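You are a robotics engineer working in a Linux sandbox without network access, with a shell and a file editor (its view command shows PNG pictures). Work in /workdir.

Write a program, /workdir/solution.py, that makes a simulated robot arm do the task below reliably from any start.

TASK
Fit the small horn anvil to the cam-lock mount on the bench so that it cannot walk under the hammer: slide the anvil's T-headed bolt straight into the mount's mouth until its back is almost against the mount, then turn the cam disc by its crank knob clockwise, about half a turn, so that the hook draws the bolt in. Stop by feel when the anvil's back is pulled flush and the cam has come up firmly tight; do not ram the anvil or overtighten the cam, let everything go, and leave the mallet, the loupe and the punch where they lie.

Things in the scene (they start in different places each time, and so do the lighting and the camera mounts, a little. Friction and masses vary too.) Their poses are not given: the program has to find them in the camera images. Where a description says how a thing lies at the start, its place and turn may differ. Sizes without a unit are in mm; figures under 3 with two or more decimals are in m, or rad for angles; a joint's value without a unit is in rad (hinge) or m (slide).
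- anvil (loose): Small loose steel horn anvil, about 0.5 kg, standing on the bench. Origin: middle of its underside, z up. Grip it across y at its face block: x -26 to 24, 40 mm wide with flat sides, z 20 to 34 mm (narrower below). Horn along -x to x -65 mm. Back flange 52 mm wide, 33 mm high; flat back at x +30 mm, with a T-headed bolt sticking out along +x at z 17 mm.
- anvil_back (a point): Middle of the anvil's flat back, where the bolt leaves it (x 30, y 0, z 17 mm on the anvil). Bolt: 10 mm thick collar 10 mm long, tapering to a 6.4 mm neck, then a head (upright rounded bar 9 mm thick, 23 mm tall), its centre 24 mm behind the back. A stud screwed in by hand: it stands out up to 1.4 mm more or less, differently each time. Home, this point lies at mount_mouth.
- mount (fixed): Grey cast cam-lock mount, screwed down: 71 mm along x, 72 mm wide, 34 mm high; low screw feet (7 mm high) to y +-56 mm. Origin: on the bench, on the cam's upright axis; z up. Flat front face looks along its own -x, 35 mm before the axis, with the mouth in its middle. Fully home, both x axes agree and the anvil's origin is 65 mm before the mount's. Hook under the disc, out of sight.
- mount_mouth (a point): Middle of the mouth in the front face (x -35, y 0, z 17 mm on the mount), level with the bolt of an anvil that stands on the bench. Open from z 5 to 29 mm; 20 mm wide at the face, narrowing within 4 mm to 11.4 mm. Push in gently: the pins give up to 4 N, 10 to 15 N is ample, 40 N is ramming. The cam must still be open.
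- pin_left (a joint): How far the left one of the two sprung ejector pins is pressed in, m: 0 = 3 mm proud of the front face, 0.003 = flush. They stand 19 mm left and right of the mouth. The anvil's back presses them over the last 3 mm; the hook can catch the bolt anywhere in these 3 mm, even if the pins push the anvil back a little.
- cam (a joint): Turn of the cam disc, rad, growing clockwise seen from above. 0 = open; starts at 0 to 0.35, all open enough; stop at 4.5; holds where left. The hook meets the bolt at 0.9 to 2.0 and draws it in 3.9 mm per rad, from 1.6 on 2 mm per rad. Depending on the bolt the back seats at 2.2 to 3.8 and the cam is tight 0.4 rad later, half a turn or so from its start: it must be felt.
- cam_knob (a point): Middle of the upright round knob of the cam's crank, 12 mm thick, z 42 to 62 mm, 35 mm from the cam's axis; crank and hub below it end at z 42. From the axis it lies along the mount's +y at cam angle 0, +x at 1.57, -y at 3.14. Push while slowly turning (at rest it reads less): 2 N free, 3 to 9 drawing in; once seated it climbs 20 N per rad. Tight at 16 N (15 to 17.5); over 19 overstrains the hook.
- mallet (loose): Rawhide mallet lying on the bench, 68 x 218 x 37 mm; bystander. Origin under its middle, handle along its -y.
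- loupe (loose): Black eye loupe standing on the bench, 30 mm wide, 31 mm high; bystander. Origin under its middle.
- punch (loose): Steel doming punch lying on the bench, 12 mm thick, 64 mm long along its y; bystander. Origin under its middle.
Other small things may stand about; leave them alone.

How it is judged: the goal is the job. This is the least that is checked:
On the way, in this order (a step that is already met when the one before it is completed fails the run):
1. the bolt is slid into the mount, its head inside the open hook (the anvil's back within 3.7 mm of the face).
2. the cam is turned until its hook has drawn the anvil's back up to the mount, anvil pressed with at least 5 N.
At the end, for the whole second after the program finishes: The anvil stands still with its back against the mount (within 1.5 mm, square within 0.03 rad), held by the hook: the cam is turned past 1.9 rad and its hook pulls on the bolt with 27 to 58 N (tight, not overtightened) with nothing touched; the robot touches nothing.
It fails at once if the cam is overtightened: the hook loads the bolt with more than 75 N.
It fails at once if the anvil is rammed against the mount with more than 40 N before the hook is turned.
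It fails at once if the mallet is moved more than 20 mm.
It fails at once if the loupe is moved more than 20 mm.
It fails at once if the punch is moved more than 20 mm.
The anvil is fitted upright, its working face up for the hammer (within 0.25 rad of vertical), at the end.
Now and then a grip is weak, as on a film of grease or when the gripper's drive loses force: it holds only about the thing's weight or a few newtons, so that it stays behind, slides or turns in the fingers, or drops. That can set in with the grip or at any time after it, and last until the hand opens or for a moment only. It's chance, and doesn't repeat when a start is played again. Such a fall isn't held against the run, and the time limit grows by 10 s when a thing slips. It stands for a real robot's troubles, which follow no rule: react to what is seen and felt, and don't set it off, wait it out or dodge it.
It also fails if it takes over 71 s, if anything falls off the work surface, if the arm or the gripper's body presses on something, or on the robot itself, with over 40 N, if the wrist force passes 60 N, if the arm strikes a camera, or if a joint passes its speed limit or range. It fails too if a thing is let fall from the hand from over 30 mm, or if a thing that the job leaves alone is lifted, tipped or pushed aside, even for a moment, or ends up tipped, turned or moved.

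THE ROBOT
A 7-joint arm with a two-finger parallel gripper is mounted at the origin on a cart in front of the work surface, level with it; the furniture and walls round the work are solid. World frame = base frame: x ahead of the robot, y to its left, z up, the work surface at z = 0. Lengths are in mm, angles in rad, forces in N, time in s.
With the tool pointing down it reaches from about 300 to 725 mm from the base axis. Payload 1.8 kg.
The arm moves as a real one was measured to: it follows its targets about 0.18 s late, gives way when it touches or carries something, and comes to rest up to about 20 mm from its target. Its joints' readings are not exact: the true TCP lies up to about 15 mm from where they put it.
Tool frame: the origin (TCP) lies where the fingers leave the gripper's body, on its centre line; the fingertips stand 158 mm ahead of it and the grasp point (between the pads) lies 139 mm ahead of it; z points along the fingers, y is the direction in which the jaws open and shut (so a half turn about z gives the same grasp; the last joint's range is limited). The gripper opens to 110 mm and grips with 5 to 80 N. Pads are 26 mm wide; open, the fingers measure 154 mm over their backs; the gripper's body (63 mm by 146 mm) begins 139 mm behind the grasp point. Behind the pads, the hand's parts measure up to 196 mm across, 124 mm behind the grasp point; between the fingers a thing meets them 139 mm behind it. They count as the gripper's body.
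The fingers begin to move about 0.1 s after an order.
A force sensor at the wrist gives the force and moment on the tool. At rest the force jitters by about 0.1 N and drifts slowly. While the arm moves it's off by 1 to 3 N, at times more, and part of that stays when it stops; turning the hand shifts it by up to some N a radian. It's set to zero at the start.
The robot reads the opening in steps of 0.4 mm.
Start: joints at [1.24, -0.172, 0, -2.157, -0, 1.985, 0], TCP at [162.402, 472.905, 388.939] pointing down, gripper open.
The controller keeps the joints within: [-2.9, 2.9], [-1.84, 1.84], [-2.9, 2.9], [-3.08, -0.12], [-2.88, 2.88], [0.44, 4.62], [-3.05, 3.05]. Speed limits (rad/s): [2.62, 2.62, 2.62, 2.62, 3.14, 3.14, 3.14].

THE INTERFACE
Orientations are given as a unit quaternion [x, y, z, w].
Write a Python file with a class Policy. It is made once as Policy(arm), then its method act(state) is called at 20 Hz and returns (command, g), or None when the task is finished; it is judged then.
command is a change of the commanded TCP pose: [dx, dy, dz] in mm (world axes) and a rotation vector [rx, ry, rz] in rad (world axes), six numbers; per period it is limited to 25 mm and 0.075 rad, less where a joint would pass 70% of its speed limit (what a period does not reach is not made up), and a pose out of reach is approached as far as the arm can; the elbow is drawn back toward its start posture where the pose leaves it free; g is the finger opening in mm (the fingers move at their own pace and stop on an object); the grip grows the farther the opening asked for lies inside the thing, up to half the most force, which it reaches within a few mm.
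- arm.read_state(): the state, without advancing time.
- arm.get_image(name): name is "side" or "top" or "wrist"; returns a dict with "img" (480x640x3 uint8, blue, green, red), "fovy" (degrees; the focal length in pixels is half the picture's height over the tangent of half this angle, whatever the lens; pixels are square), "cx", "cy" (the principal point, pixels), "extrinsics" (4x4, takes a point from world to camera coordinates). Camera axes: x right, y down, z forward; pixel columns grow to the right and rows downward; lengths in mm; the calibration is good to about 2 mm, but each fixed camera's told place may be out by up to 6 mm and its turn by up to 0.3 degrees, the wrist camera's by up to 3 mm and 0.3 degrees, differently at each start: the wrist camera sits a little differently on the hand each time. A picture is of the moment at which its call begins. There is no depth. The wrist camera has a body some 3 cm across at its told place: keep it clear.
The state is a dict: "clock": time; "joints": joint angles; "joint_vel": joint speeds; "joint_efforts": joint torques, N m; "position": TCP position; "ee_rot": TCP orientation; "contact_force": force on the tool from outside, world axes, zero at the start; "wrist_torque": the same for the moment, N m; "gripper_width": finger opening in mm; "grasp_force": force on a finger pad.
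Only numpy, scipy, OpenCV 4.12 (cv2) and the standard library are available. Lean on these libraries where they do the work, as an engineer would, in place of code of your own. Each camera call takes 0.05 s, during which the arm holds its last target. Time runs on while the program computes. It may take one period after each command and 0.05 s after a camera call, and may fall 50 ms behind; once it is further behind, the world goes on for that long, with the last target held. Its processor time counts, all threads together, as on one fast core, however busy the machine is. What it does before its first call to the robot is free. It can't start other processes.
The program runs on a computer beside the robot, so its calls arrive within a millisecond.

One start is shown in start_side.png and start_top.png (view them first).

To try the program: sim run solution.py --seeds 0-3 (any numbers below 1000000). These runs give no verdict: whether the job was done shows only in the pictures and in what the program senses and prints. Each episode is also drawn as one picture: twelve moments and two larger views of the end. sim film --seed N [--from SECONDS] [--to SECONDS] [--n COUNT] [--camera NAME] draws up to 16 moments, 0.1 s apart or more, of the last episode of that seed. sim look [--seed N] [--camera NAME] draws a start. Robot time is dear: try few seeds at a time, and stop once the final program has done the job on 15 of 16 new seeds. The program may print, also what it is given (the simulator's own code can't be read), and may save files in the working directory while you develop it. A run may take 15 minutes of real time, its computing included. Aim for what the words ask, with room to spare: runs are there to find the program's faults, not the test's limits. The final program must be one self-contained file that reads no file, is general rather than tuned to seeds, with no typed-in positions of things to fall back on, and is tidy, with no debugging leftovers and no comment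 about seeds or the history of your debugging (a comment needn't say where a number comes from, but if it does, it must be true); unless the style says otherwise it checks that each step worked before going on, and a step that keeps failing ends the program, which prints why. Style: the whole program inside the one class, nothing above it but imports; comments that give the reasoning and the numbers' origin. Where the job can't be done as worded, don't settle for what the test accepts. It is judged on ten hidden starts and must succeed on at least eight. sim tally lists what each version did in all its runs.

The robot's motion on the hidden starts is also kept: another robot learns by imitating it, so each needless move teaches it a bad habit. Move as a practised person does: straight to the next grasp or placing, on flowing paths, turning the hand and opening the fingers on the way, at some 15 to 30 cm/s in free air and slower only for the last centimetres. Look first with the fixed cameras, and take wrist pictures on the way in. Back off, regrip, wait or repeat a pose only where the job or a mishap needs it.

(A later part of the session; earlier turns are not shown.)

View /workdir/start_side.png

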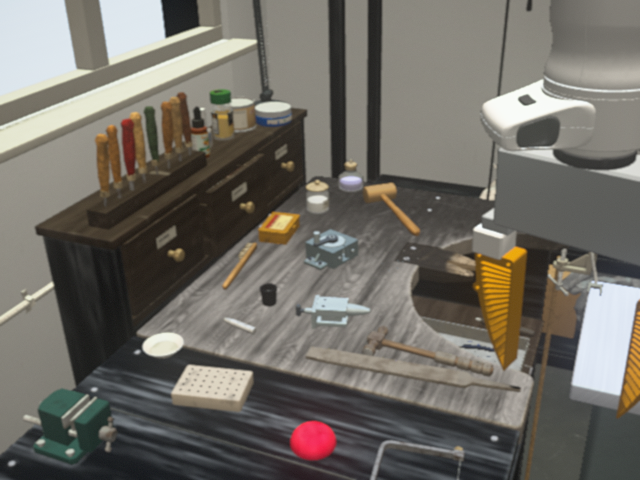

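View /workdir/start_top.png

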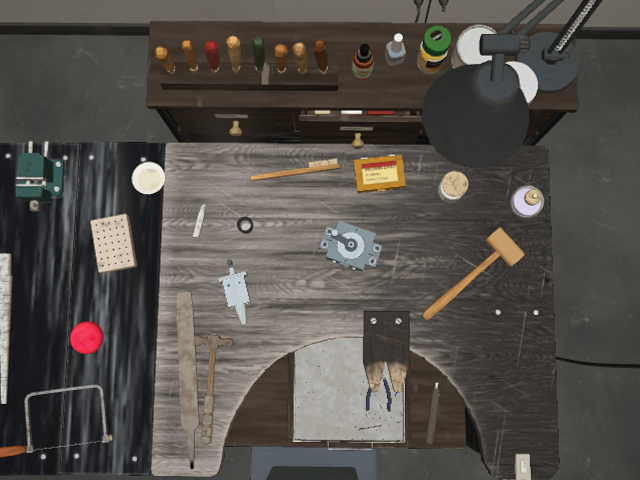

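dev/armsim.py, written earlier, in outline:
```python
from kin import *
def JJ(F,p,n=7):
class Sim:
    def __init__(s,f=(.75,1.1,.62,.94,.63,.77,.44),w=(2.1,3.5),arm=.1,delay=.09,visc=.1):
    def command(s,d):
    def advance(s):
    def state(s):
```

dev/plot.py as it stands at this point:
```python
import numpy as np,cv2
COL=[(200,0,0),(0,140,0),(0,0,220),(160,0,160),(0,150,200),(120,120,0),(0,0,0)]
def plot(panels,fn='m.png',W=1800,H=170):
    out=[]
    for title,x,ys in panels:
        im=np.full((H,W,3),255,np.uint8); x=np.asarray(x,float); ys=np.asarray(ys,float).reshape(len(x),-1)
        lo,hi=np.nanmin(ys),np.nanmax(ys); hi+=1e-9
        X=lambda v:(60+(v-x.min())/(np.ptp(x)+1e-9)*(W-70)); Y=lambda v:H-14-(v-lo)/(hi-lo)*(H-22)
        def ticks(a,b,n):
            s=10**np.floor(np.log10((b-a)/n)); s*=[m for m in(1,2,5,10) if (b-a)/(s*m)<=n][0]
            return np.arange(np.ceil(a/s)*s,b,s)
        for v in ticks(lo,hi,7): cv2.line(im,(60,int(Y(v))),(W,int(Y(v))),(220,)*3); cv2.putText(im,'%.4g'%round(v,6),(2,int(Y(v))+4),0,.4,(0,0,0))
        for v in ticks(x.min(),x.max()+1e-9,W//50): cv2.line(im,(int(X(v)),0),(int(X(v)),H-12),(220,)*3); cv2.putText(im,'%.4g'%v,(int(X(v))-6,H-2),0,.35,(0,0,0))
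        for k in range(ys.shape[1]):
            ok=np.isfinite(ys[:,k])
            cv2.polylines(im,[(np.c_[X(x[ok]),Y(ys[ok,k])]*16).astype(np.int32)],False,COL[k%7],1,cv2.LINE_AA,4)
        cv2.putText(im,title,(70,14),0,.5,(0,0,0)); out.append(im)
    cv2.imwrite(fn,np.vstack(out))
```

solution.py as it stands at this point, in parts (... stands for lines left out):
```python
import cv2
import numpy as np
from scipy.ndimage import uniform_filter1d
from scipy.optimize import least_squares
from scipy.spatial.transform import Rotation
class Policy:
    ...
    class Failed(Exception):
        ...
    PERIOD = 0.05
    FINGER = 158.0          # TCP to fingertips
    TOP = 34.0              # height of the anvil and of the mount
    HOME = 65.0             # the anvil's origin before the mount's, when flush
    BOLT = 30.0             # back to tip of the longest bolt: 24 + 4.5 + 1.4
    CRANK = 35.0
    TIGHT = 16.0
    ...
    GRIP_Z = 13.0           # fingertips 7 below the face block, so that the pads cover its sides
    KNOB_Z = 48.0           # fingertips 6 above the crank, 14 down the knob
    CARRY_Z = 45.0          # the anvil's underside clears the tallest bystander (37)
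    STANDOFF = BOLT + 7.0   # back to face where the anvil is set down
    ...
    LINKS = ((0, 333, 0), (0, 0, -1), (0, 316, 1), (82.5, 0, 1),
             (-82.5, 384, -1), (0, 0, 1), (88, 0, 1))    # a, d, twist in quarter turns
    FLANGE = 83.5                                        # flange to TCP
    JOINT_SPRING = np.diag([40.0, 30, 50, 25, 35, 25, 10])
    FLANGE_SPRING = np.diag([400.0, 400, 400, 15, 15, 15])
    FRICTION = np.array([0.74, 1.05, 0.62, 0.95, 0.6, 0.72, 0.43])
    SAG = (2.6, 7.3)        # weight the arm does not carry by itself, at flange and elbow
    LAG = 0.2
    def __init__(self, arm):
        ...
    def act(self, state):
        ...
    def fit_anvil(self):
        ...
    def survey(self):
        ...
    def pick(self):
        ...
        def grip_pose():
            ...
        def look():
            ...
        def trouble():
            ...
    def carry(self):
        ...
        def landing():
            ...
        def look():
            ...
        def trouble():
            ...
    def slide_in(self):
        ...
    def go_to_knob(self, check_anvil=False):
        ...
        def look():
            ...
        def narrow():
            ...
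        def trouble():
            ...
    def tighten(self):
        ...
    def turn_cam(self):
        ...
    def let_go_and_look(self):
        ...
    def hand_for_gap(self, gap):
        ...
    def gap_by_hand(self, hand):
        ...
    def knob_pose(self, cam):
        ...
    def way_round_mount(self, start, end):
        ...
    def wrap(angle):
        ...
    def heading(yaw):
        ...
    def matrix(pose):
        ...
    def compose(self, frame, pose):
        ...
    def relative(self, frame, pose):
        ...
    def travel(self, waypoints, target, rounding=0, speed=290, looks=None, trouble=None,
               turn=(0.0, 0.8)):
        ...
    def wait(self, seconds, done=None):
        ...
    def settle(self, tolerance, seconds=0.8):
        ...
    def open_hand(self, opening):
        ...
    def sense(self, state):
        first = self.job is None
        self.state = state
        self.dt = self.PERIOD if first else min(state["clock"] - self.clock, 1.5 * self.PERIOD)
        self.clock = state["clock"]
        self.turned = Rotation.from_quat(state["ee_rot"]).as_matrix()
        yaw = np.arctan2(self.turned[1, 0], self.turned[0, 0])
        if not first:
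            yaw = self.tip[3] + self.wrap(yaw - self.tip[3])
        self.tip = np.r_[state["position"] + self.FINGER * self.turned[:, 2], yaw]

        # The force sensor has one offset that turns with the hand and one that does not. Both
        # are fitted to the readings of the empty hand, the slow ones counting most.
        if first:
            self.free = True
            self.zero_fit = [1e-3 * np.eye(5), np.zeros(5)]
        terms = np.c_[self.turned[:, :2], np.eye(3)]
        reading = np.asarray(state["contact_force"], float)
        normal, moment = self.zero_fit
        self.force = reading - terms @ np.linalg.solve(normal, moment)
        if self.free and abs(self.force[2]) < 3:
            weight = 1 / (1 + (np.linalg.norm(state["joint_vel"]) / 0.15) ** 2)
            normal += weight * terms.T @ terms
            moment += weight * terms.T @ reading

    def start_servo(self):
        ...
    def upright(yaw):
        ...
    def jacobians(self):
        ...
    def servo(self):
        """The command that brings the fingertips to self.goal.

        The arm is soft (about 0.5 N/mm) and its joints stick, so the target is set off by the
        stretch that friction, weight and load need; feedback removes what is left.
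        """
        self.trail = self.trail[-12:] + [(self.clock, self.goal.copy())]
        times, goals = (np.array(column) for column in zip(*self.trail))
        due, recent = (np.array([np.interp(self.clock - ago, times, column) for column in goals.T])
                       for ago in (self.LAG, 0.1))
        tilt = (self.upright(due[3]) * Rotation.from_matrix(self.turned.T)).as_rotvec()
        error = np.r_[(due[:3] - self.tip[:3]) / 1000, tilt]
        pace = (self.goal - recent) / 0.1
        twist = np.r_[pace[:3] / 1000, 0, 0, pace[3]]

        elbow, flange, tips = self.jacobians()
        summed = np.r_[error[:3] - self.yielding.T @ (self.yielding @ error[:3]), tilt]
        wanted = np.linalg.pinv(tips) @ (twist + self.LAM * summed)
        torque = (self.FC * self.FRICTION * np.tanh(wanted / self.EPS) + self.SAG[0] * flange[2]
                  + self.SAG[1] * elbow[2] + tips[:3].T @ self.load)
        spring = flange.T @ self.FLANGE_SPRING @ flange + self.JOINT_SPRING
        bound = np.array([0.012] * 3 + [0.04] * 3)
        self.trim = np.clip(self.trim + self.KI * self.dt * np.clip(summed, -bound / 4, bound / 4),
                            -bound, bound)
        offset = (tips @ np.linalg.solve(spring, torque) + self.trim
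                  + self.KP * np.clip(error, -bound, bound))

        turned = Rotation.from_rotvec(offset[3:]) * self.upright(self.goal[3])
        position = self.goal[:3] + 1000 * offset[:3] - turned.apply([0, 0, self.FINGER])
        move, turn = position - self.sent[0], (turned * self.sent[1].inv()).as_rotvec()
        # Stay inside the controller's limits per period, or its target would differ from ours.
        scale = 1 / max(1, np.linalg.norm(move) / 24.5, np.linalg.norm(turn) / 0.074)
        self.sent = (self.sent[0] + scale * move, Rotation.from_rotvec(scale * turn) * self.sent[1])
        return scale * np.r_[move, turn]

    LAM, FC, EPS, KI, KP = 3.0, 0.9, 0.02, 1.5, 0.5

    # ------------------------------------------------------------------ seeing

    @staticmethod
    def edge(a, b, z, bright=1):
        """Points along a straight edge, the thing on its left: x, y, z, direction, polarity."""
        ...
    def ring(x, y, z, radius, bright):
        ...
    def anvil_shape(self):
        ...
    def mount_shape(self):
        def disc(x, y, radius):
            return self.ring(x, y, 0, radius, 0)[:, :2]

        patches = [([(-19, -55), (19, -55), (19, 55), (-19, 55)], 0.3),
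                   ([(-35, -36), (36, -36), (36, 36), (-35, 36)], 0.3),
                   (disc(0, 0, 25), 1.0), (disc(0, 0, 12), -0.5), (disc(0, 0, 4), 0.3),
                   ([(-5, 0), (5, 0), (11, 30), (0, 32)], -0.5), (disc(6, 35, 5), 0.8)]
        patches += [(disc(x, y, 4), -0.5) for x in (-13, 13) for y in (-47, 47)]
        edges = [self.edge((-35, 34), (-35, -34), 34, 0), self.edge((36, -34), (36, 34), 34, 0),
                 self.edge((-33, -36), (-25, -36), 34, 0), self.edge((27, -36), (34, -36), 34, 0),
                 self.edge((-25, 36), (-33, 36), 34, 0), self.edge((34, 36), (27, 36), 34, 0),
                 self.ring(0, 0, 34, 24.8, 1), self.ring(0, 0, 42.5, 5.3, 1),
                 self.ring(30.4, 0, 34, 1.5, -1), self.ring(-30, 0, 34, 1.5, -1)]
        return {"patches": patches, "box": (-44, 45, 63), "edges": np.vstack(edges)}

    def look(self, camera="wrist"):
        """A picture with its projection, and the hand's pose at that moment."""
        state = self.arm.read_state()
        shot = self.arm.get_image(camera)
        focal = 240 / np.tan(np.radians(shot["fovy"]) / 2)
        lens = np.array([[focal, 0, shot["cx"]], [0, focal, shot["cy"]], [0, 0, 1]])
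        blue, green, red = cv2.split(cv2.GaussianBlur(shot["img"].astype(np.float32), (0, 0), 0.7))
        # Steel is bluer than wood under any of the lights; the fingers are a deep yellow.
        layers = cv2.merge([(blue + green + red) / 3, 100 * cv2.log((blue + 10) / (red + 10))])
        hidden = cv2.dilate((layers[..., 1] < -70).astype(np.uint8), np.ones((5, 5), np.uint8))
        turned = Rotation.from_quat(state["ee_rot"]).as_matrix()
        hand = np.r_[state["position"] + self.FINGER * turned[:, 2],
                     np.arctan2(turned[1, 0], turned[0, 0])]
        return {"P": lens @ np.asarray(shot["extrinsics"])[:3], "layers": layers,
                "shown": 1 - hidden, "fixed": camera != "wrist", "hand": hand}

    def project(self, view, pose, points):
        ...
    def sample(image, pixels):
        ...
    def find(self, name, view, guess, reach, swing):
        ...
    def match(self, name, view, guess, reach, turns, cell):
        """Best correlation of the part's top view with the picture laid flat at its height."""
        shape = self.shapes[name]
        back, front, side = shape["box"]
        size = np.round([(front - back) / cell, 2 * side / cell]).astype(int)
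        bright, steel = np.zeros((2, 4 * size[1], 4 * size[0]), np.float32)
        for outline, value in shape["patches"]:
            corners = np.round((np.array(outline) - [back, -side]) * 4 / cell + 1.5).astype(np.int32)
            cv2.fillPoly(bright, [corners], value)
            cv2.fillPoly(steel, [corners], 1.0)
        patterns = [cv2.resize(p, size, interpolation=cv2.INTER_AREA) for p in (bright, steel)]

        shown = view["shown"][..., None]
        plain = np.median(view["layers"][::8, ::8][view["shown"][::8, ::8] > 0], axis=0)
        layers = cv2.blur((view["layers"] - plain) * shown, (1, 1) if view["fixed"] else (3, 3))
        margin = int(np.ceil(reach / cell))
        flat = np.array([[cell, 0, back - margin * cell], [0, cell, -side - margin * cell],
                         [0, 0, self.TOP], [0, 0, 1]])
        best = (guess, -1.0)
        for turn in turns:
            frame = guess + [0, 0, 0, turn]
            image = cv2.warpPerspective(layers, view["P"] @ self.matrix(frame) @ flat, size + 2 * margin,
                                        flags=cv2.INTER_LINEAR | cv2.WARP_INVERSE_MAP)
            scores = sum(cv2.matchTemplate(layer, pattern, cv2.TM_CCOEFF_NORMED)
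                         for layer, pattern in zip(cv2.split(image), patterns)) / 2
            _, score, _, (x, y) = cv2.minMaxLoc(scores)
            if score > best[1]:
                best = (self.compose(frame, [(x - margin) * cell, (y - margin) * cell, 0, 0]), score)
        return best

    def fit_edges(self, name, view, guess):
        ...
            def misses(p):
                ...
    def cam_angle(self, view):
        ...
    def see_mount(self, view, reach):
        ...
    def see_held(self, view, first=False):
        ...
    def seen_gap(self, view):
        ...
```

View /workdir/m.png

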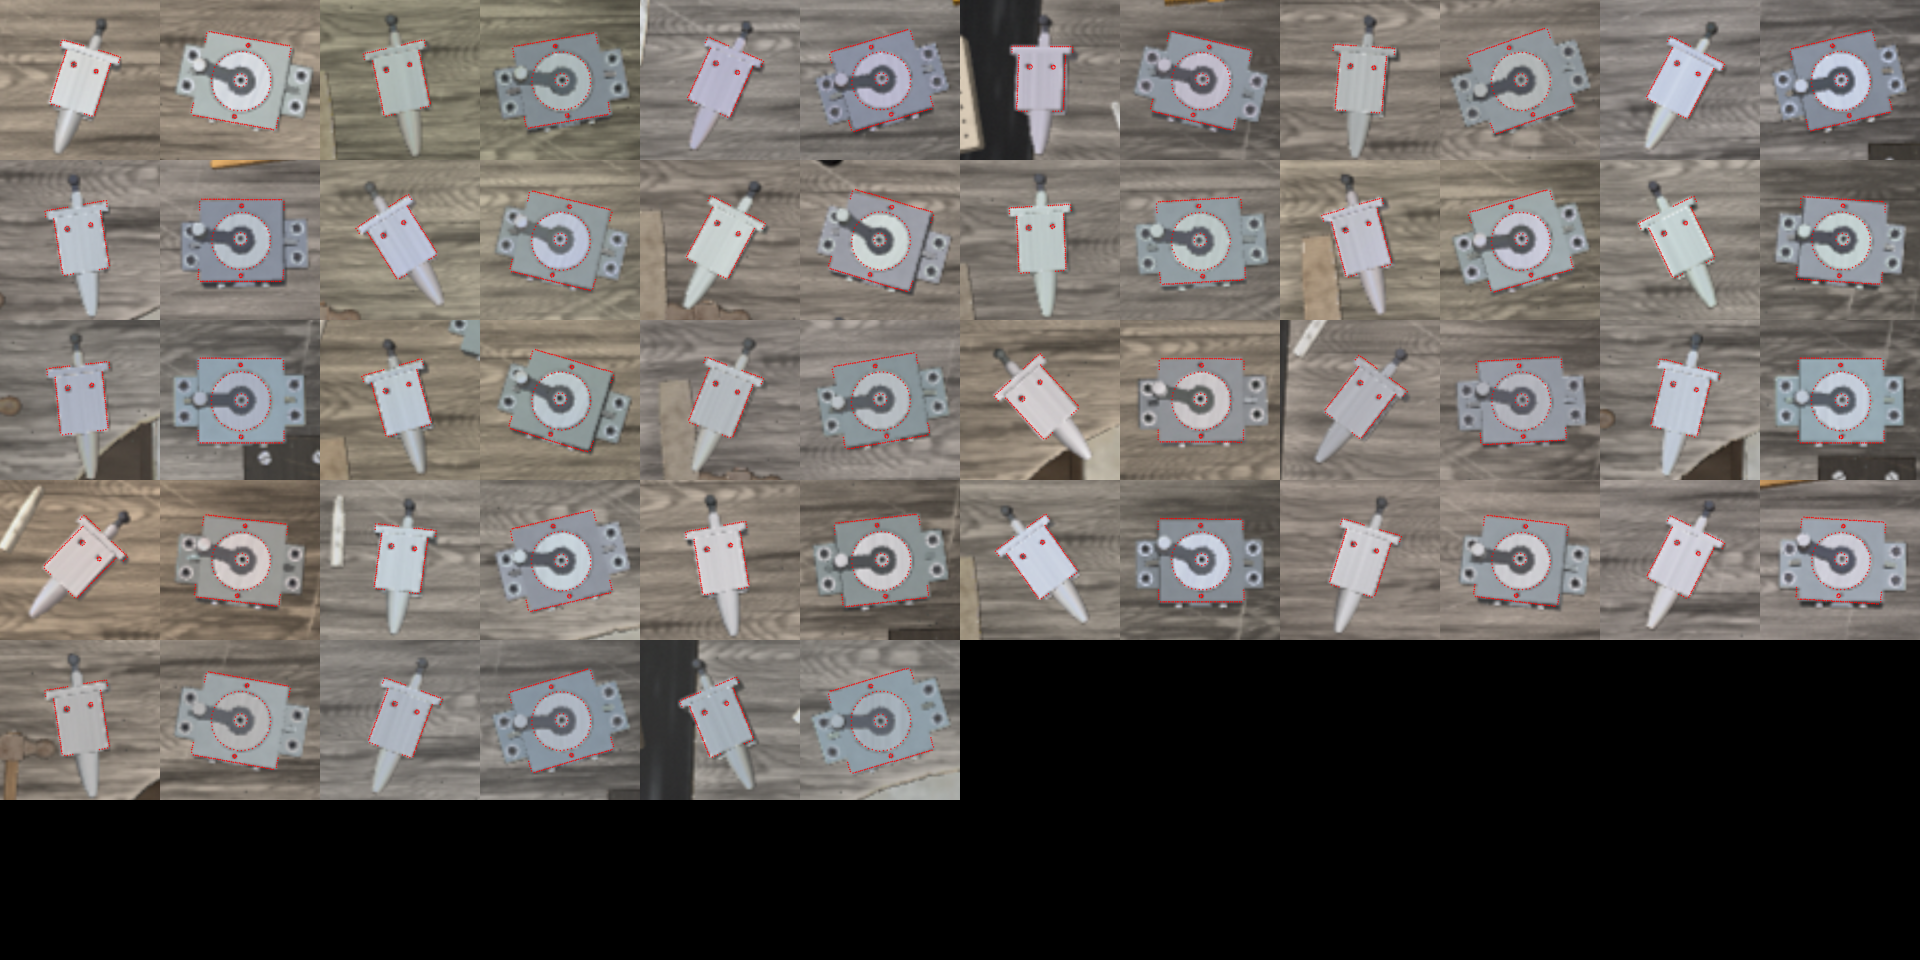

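```bash
cd /workdir; python3 - <<'E'
s=open('solution.py').read()
s=s.replace("""            scores = sum(cv2.matchTemplate""","""            image[::2, ::2] += 2    # a grain, or blank areas would correlate with anything
            scores = sum(cv2.matchTemplate""")
s=s.replace("""np.ones((5, 5), np.uint8))
""","""np.ones((5, 5), np.uint8))
        hidden[:9] = hidden[-9:] = hidden[:, :9] = hidden[:, -9:] = 1
""")
s=s.replace("""self.ring(-30, 0, 34, 1.5, -1)]
""","""self.ring(-30, 0, 34, 1.5, -1)]
        edges += [self.ring(x, y, 10, 4.2, -1) for x in (-13, 13) for y in (-47, 47)]
""")
open('solution.py','w').write(s)
E
python3 dev/tvis.py | cut -c1-150 | awk 'NR>36 || /top camera/'
cat > dev/tservo.py <<'E'
import sys;sys.path[:0]=['.','dev']
from armsim import *;from plot import plot
from solution import Policy
np.set_printoptions(precision=2,suppress=True,linewidth=200)
def run(par={},A=(600,170,0,.4),M=(620,-40,0,-.2),fs=1.,w=(2.6,7.3),seat=3.0,show=False):
    sim=Sim(f=np.array([.738,1.011,.619,.971,.597,.7,.433])*fs,w=w,delay=.067,arm=.04,visc=0);A=np.array(A,float);M=np.array(M,float)
    class P(Policy):
        def look(s,c='wrist'): sim.advance();return {'hand':s.tip}
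        def survey(s): s.anvil=A+[5,-6,4,.03];s.mount=M+[5,-6,4,.03];s.cam=.2
        def find(s,n,*a): return (A if n=='anvil' else M).copy()
        def see_held(s,v,first=False): return True
        def cam_angle(s,v): return W['cam']
        def seen_gap(s,v): return 2
    for k,v in par.items(): setattr(P,k,v)
    p=P(None);W=dict(cam=.2,width=110,held=False);c,s_=np.cos(M[3]),np.sin(M[3]);ax=np.array([c,s_,0]);
    def ext(tip,v,Rm,dt):
        F=np.zeros(3)
        if W['held']:
            F[2]=-5;pen=W['z']-tip[2]
            if pen>0: N=max(0,5*pen-.03*v[2]);F[2]+=N;F[:2]-=.4*N*v[:2]/np.hypot(np.hypot(*v[:2]),8)
            r=p.relative(M,np.r_[tip,0]);gap=-r[0]-65
            if abs(r[1])<10 and tip[2]<25 and -5<gap<3: F-=ax*((3-gap)*2+max(0,-gap)*5)
        elif W['width']<20:
            r=p.relative(M,np.r_[tip,0]);a=W['cam']+p.wrap(np.arctan2(r[0],r[1])-W['cam']);th=W['cam']
            res=2 if th<1.4 else (3+5*(th-1.4)/(seat-1.4) if th<seat else 8+20*(th-seat))
            f=max(0,(a-th)*35*4)
            if f>res: W['cam']+=(f-res)/(35*4);f=res
            F-=p.heading(M[3]-th)*f;W['f']=f
        return np.r_[F,0,0,0]
    sim.ext=ext;L=[]
    while sim.t<40:
        st=sim.state();st['gripper_width']=W['width'];st['grasp_force']=40*W['held'];r=p.act(st)
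        if r is None:break
        L.append(np.r_[sim.t,p.goal,p.tip,(R.from_matrix(p.turned)*p.upright(p.tip[3]).inv()).as_rotvec()[:2],sim.W[:3],W['cam']])
        W['width']+=np.clip(r[1]-W['width'],-6.5,6.5)
        if r[1]==30 and W['width']<=40:
            W['width']=40
            if not W['held']: W['held']=True;W['z']=p.tip[2]
        elif W['width']>41: W['held']=False
        sim.command(r[0])
    L=np.array(L);t=L[:,0];due=np.array([np.interp(t-p.LAG,t,L[:,1+k]) for k in range(4)]).T;e=L[:,5:9]-due
    if show: plot([('tip',t,L[:,5:8]-L[-1,5:8]*[1,1,0]),('speed',t,np.linalg.norm(np.gradient(L[:,5:8],t,axis=0),axis=1)),('err',t,np.clip(e[:,:3],-10,10)),('tilt,yaw',t,np.clip(np.c_[L[:,9:11],e[:,3]],-.04,.04)),('F',t,L[:,11:14]),('cam',t,L[:,14])],H=200)
    slow=np.linalg.norm(np.gradient(due[:,:3],t,axis=0),axis=1)<70;slow&=(t>1)&(L[:,14]<.25)
    return np.r_[np.sqrt((e[slow,:3]**2).mean(0)),1000*np.sqrt((np.c_[L[:,9:11],e[:,3]][slow]**2).mean(0)),t[-1],8+20*(L[-1,14]-seat)]
if __name__=='__main__': print(run(show=True))
E
python3 dev/tservo.py
```

View /workdir/m.png

```text
a150 anvil [656.954  51.154   3.384  -0.314] [0.94, np.float64(0.97)] 0.026
a150 mount [516.941  62.981   4.07   -0.19 ] [0.65, np.float64(0.82), np.float64(0.2400000000000011)] 0.020
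a70 anvil [655.471  52.283   3.731  -0.31 ] [0.9, np.float64(0.97)] 0.022
a70 mount [519.197  63.508   8.887  -0.192] [0.41, np.float64(0.77), np.float64(0.3800000000000012)] 0.021
a100 anvil [656.991  52.646   4.174  -0.31 ] [0.92, np.float64(0.98)] 0.021
a100 mount [516.672  63.975   4.267  -0.189] [0.44, np.float64(0.83), np.float64(0.2400000000000011)] 0.019
m120 anvil None [0.0, 0.0] 0.016
m120 mount [517.669  65.843   6.882  -0.186] [0.82, np.float64(0.77), np.float64(0.16000000000000103)] 0.019
m60 anvil None [0.01, 0.0] 0.015
m60 mount [517.084  67.048   7.088  -0.183] [0.82, np.float64(0.77), np.float64(0.16000000000000103)] 0.019
m100 anvil None [0.35, 0.0] 0.014
m100 mount [517.241  65.365   5.927  -0.186] [0.72, np.float64(0.75), np.float64(0.20000000000000107)] 0.019
m100r anvil [658.259  55.216   7.092  -0.303] [0.79, np.float64(0.94)] 0.022
m100r mount [518.06   66.296   6.779  -0.184] [0.73, np.float64(0.78), np.float64(0.16000000000000103)] 0.020
touch anvil None [0.73, np.float64(0.54)] 0.021
touch mount None [0.51, np.float64(0.52)] 0.021
push 16.242815259577885
[ 2.74  1.54  2.56  2.57  2.83  7.18 15.6  17.34]
```

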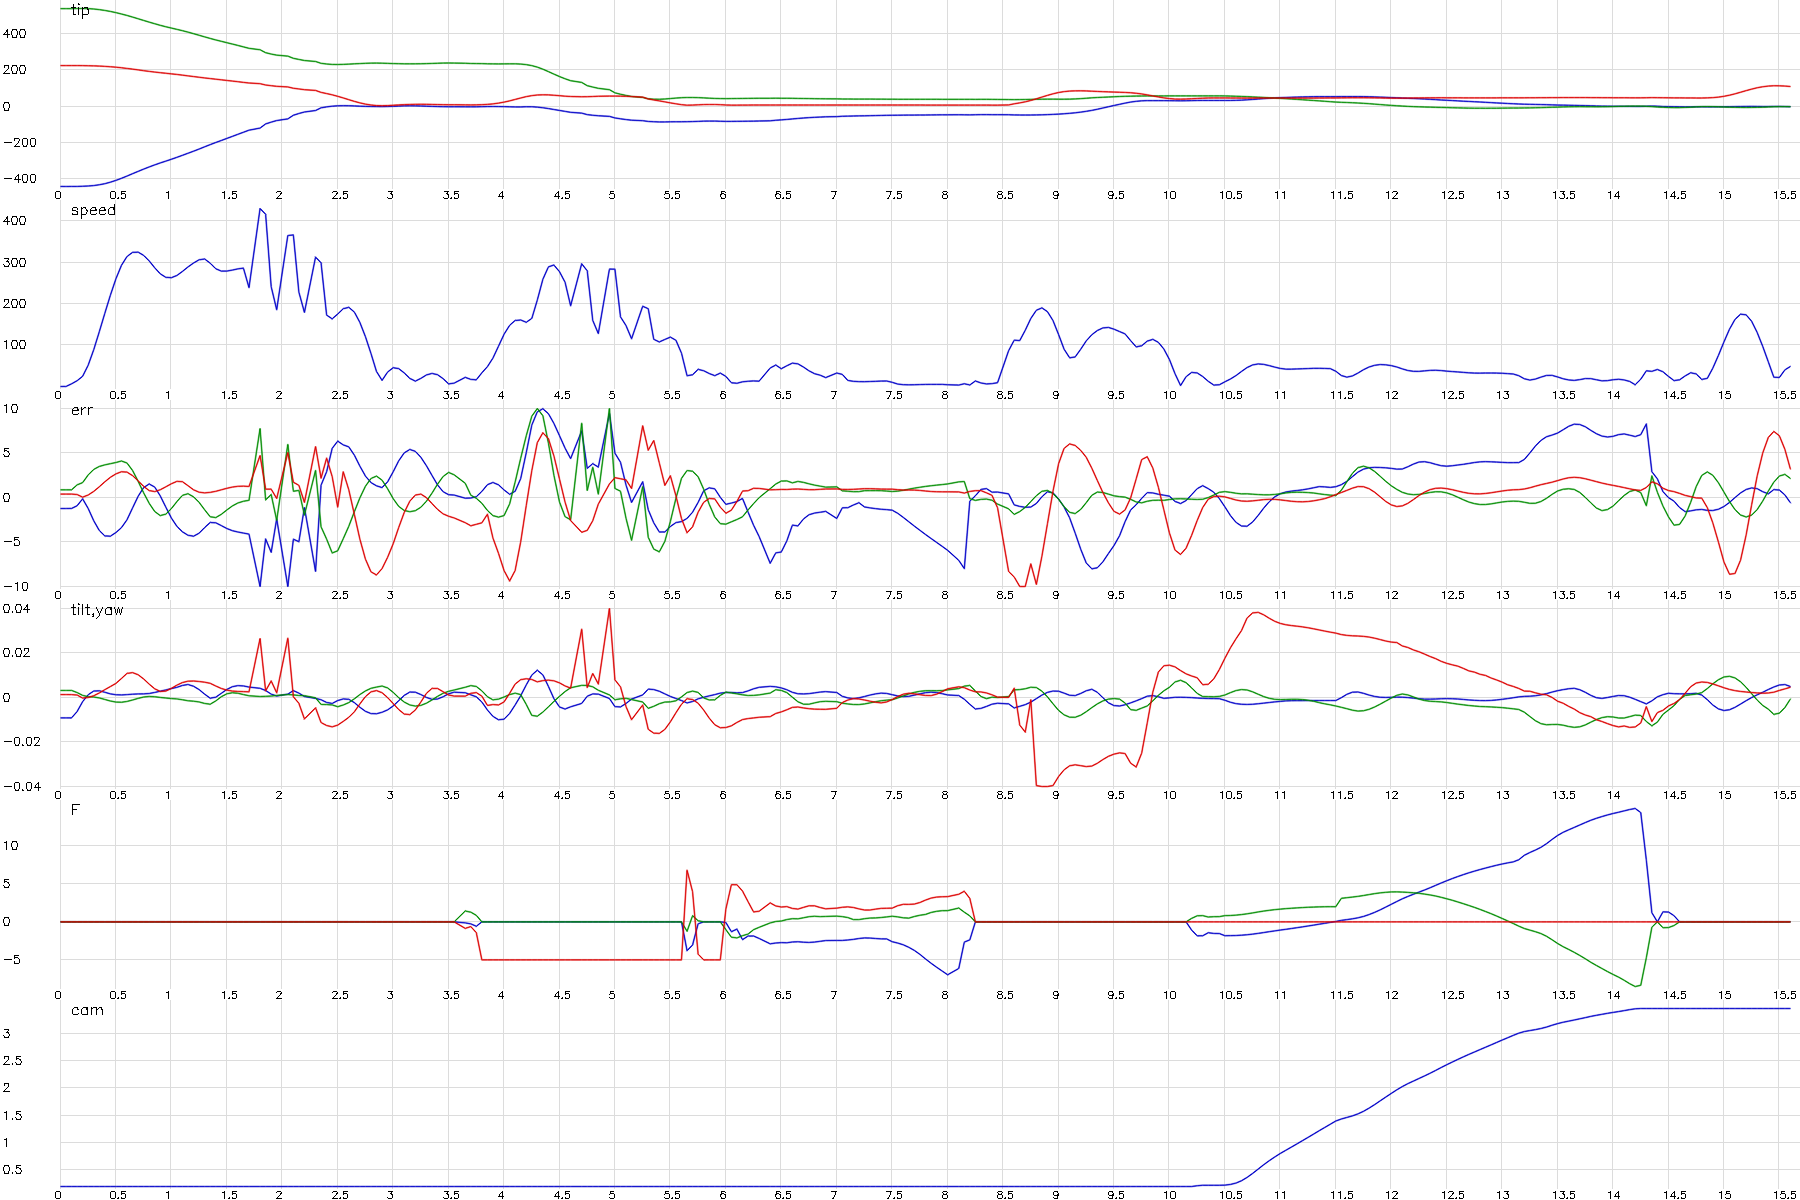

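```bash
cd /workdir; python3 - <<'E'
s=open('solution.py').read()
a=s.index("        self.trail = self.trail[-12:]");b=s.index("        turned = Rotation.from_rotvec(offset[3:])")
s=s[:a]+'''        self.trail = self.trail[-12:] + [(self.clock, self.goal.copy())]
        times, goals = (np.array(column) for column in zip(*self.trail))
        # A command acts about 0.1 s late. It is worked out for the goal of 0.1 s ago, whose speed
        # and acceleration are known by now, so the hand runs 0.2 s behind the goal.
        ago = np.array([0, 0.05, 0.1, 0.15, 0.2, 0.25])
        past = np.column_stack([np.interp(self.clock - ago, times, column) for column in goals.T])
        aim, due = past[2], past[4]
        as_twist = np.array([[1e-3, 0, 0, 0], [0, 1e-3, 0, 0], [0, 0, 1e-3, 0],
                             [0, 0, 0, 0], [0, 0, 0, 0], [0, 0, 0, 1]])
        elbow, flange, tips = self.jacobians()
        to_joints = np.linalg.pinv(tips)
        pace = to_joints @ as_twist @ (past[1] - past[3]) / 0.1
        surge = to_joints @ as_twist @ (past[0] - 2 * past[2] + past[4]) / 0.01

        tilt = (self.upright(due[3]) * Rotation.from_matrix(self.turned.T)).as_rotvec()
        error = np.r_[(due[:3] - self.tip[:3]) / 1000, tilt]
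        slack = as_twist @ (past[3] - past[5]) / 0.1 - tips @ self.state["joint_vel"]
        summed = np.r_[error[:3] - self.yielding.T @ (self.yielding @ error[:3]), tilt]
        wanted = pace + self.LAM * to_joints @ summed
        spring = flange.T @ self.FLANGE_SPRING @ flange + self.JOINT_SPRING
        mass = self.M0 * flange[:3].T @ flange[:3] + self.M1 * elbow[:3].T @ elbow[:3]
        torque = (self.FC * self.FRICTION * np.tanh(wanted / self.EPS) + mass @ surge
                  + self.DAMP * spring @ pace + self.SAG[0] * flange[2] + self.SAG[1] * elbow[2]
                  + tips[:3].T @ self.load)
        bound = np.array([0.012] * 3 + [0.04] * 3)
        self.trim = np.clip(self.trim + self.KI * self.dt * np.clip(summed, -bound / 4, bound / 4),
                            -bound, bound)
        offset = (tips @ np.linalg.solve(spring, torque) + self.trim
                  + np.clip(self.KP * error + self.KD * slack, -bound, bound))

'''+s[b:]
s=s.replace("* self.upright(self.goal[3])\n        position = self.goal[:3]","* self.upright(aim[3])\n        position = aim[:3]")
s=s.replace("LAM, FC, EPS, KI, KP = 3.0, 0.9, 0.02, 1.5, 0.5","LAM, FC, EPS, KI, KP, KD, M0, M1, DAMP = 2.0, 0.9, 0.03, 1.5, 0.3, 0.05, 5.0, 8.0, 0.1")
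s=s.replace("""        self.dt = self.PERIOD if first else min(state["clock"] - self.clock, 1.5 * self.PERIOD)
""","""        self.dt = self.PERIOD if first else min(state["clock"] - self.trail[-1][0], 2 * self.PERIOD)
""")
s=s.replace("""        shot = self.arm.get_image(camera)
""","""        shot = self.arm.get_image(camera)
        self.sense(self.arm.read_state())
""")
open('solution.py','w').write(s)
s=open('dev/tservo.py').read()
s=s.replace("sim.advance();return","sim.advance();st=sim.state();st['gripper_width']=W['width'];st['grasp_force']=40*W['held'];s.sense(st);return")
s=s.replace("""        L.append""","""        L.append""").replace("if __name__=='__main__': print(run(show=True))","")
s=s.replace("p=P(None)","p=P(None);import builtins;")
s=s.replace("import builtins;;","")
s+='''
import solution;solution.print=lambda *a:None
SC=[dict(),dict(A=(480,90,0,-.5),M=(680,60,0,.3),fs=.8,w=(3.6,5)),dict(A=(660,230,0,-.6),M=(520,40,0,.2),fs=1.2,w=(1.8,8))]
def cost(par):
    r=np.array([run(par,**k) for k in SC]);return (r[:,:3].mean()+r[:,3:6].mean()*.15),r.mean(0)
if __name__=='__main__':
    if len(sys.argv)>1:
        from multiprocessing import Pool
        names='LAM FC EPS KI KP KD M0 M1 DAMP'.split();x={n:getattr(Policy,n) for n in names};best=cost(x);print(best)
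        with Pool(4) as pool:
            for it in range(22):
                c=[{n:v*np.exp(np.random.randn()*(.05 if n in('FC','DAMP') else .25)) for n,v in x.items()} for _ in range(8)]
                r=pool.map(cost,c);k=np.argmin([a[0] for a in r])
                if r[k][0]<best[0]: best=r[k];x=c[k];print(best,{n:round(float(v),3) for n,v in x.items()},flush=True)
    else: print(run(show=True))
'''
open('dev/tservo.py','w').write(s)
s=open('dev/tvis.py').read().replace("out=[]\n","out=[];p.sense=lambda s:None\n",1);open('dev/tvis.py','w').write(s)
E
export OMP_NUM_THREADS=1 OPENBLAS_NUM_THREADS=1; python3 dev/tservo.py; time python3 dev/tservo.py opt
```

View /workdir/m.png

```text
[ 5.19  1.06  1.72  2.51  4.44  6.36 16.45 17.24]
(np.float64(2.8441251419768343), array([ 3.73,  1.08,  1.7 ,  1.84,  4.02,  7.65, 15.95, 17.13]))
(np.float64(2.0875201366892187), array([ 1.84,  0.82,  1.64,  1.93,  3.83,  7.31, 15.37, 16.87])) {'LAM': 1.475, 'FC': 0.889, 'EPS': 0.043, 'KI': 1.019, 'KP': 0.285, 'KD': 0.067, 'M0': 5.573, 'M1': 11.682, 'DAMP': 0.102}
(np.float64(2.057219270012973), array([ 2.11,  0.89,  1.33,  2.15,  3.35,  6.8 , 14.85, 16.88])) {'LAM': 2.026, 'FC': 0.904, 'EPS': 0.029, 'KI': 1.001, 'KP': 0.247, 'KD': 0.092, 'M0': 3.904, 'M1': 10.619, 'DAMP': 0.106}
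(np.float64(1.814902947839769), array([ 1.41,  0.75,  1.61,  2.48,  3.5 ,  5.15, 15.07, 16.87])) {'LAM': 1.795, 'FC': 0.951, 'EPS': 0.024, 'KI': 0.911, 'KP': 0.127, 'KD': 0.109, 'M0': 4.384, 'M1': 18.89, 'DAMP': 0.108}
(np.float64(1.7226303961807914), array([ 1.26,  0.75,  1.42,  2.56,  3.61,  5.43, 14.88, 16.91])) {'LAM': 1.828, 'FC': 1.081, 'EPS': 0.022, 'KI': 0.624, 'KP': 0.11, 'KD': 0.114, 'M0': 4.071, 'M1': 17.359, 'DAMP': 0.103}
(np.float64(1.6870538367177228), array([ 1.31,  0.73,  1.29,  2.5 ,  3.37,  5.59, 14.78, 16.85])) {'LAM': 2.087, 'FC': 1.107, 'EPS': 0.021, 'KI': 0.671, 'KP': 0.095, 'KD': 0.086, 'M0': 3.253, 'M1': 16.283, 'DAMP': 0.103}
(np.float64(1.6005434005211114), array([ 1.19,  0.73,  1.33,  2.51,  3.19,  4.6 , 14.83, 16.92])) {'LAM': 2.902, 'FC': 1.123, 'EPS': 0.014, 'KI': 0.58, 'KP': 0.114, 'KD': 0.104, 'M0': 2.239, 'M1': 18.271, 'DAMP': 0.102}

real	2m19.570s
user	8m53.671s
sys	0m0.227s
```

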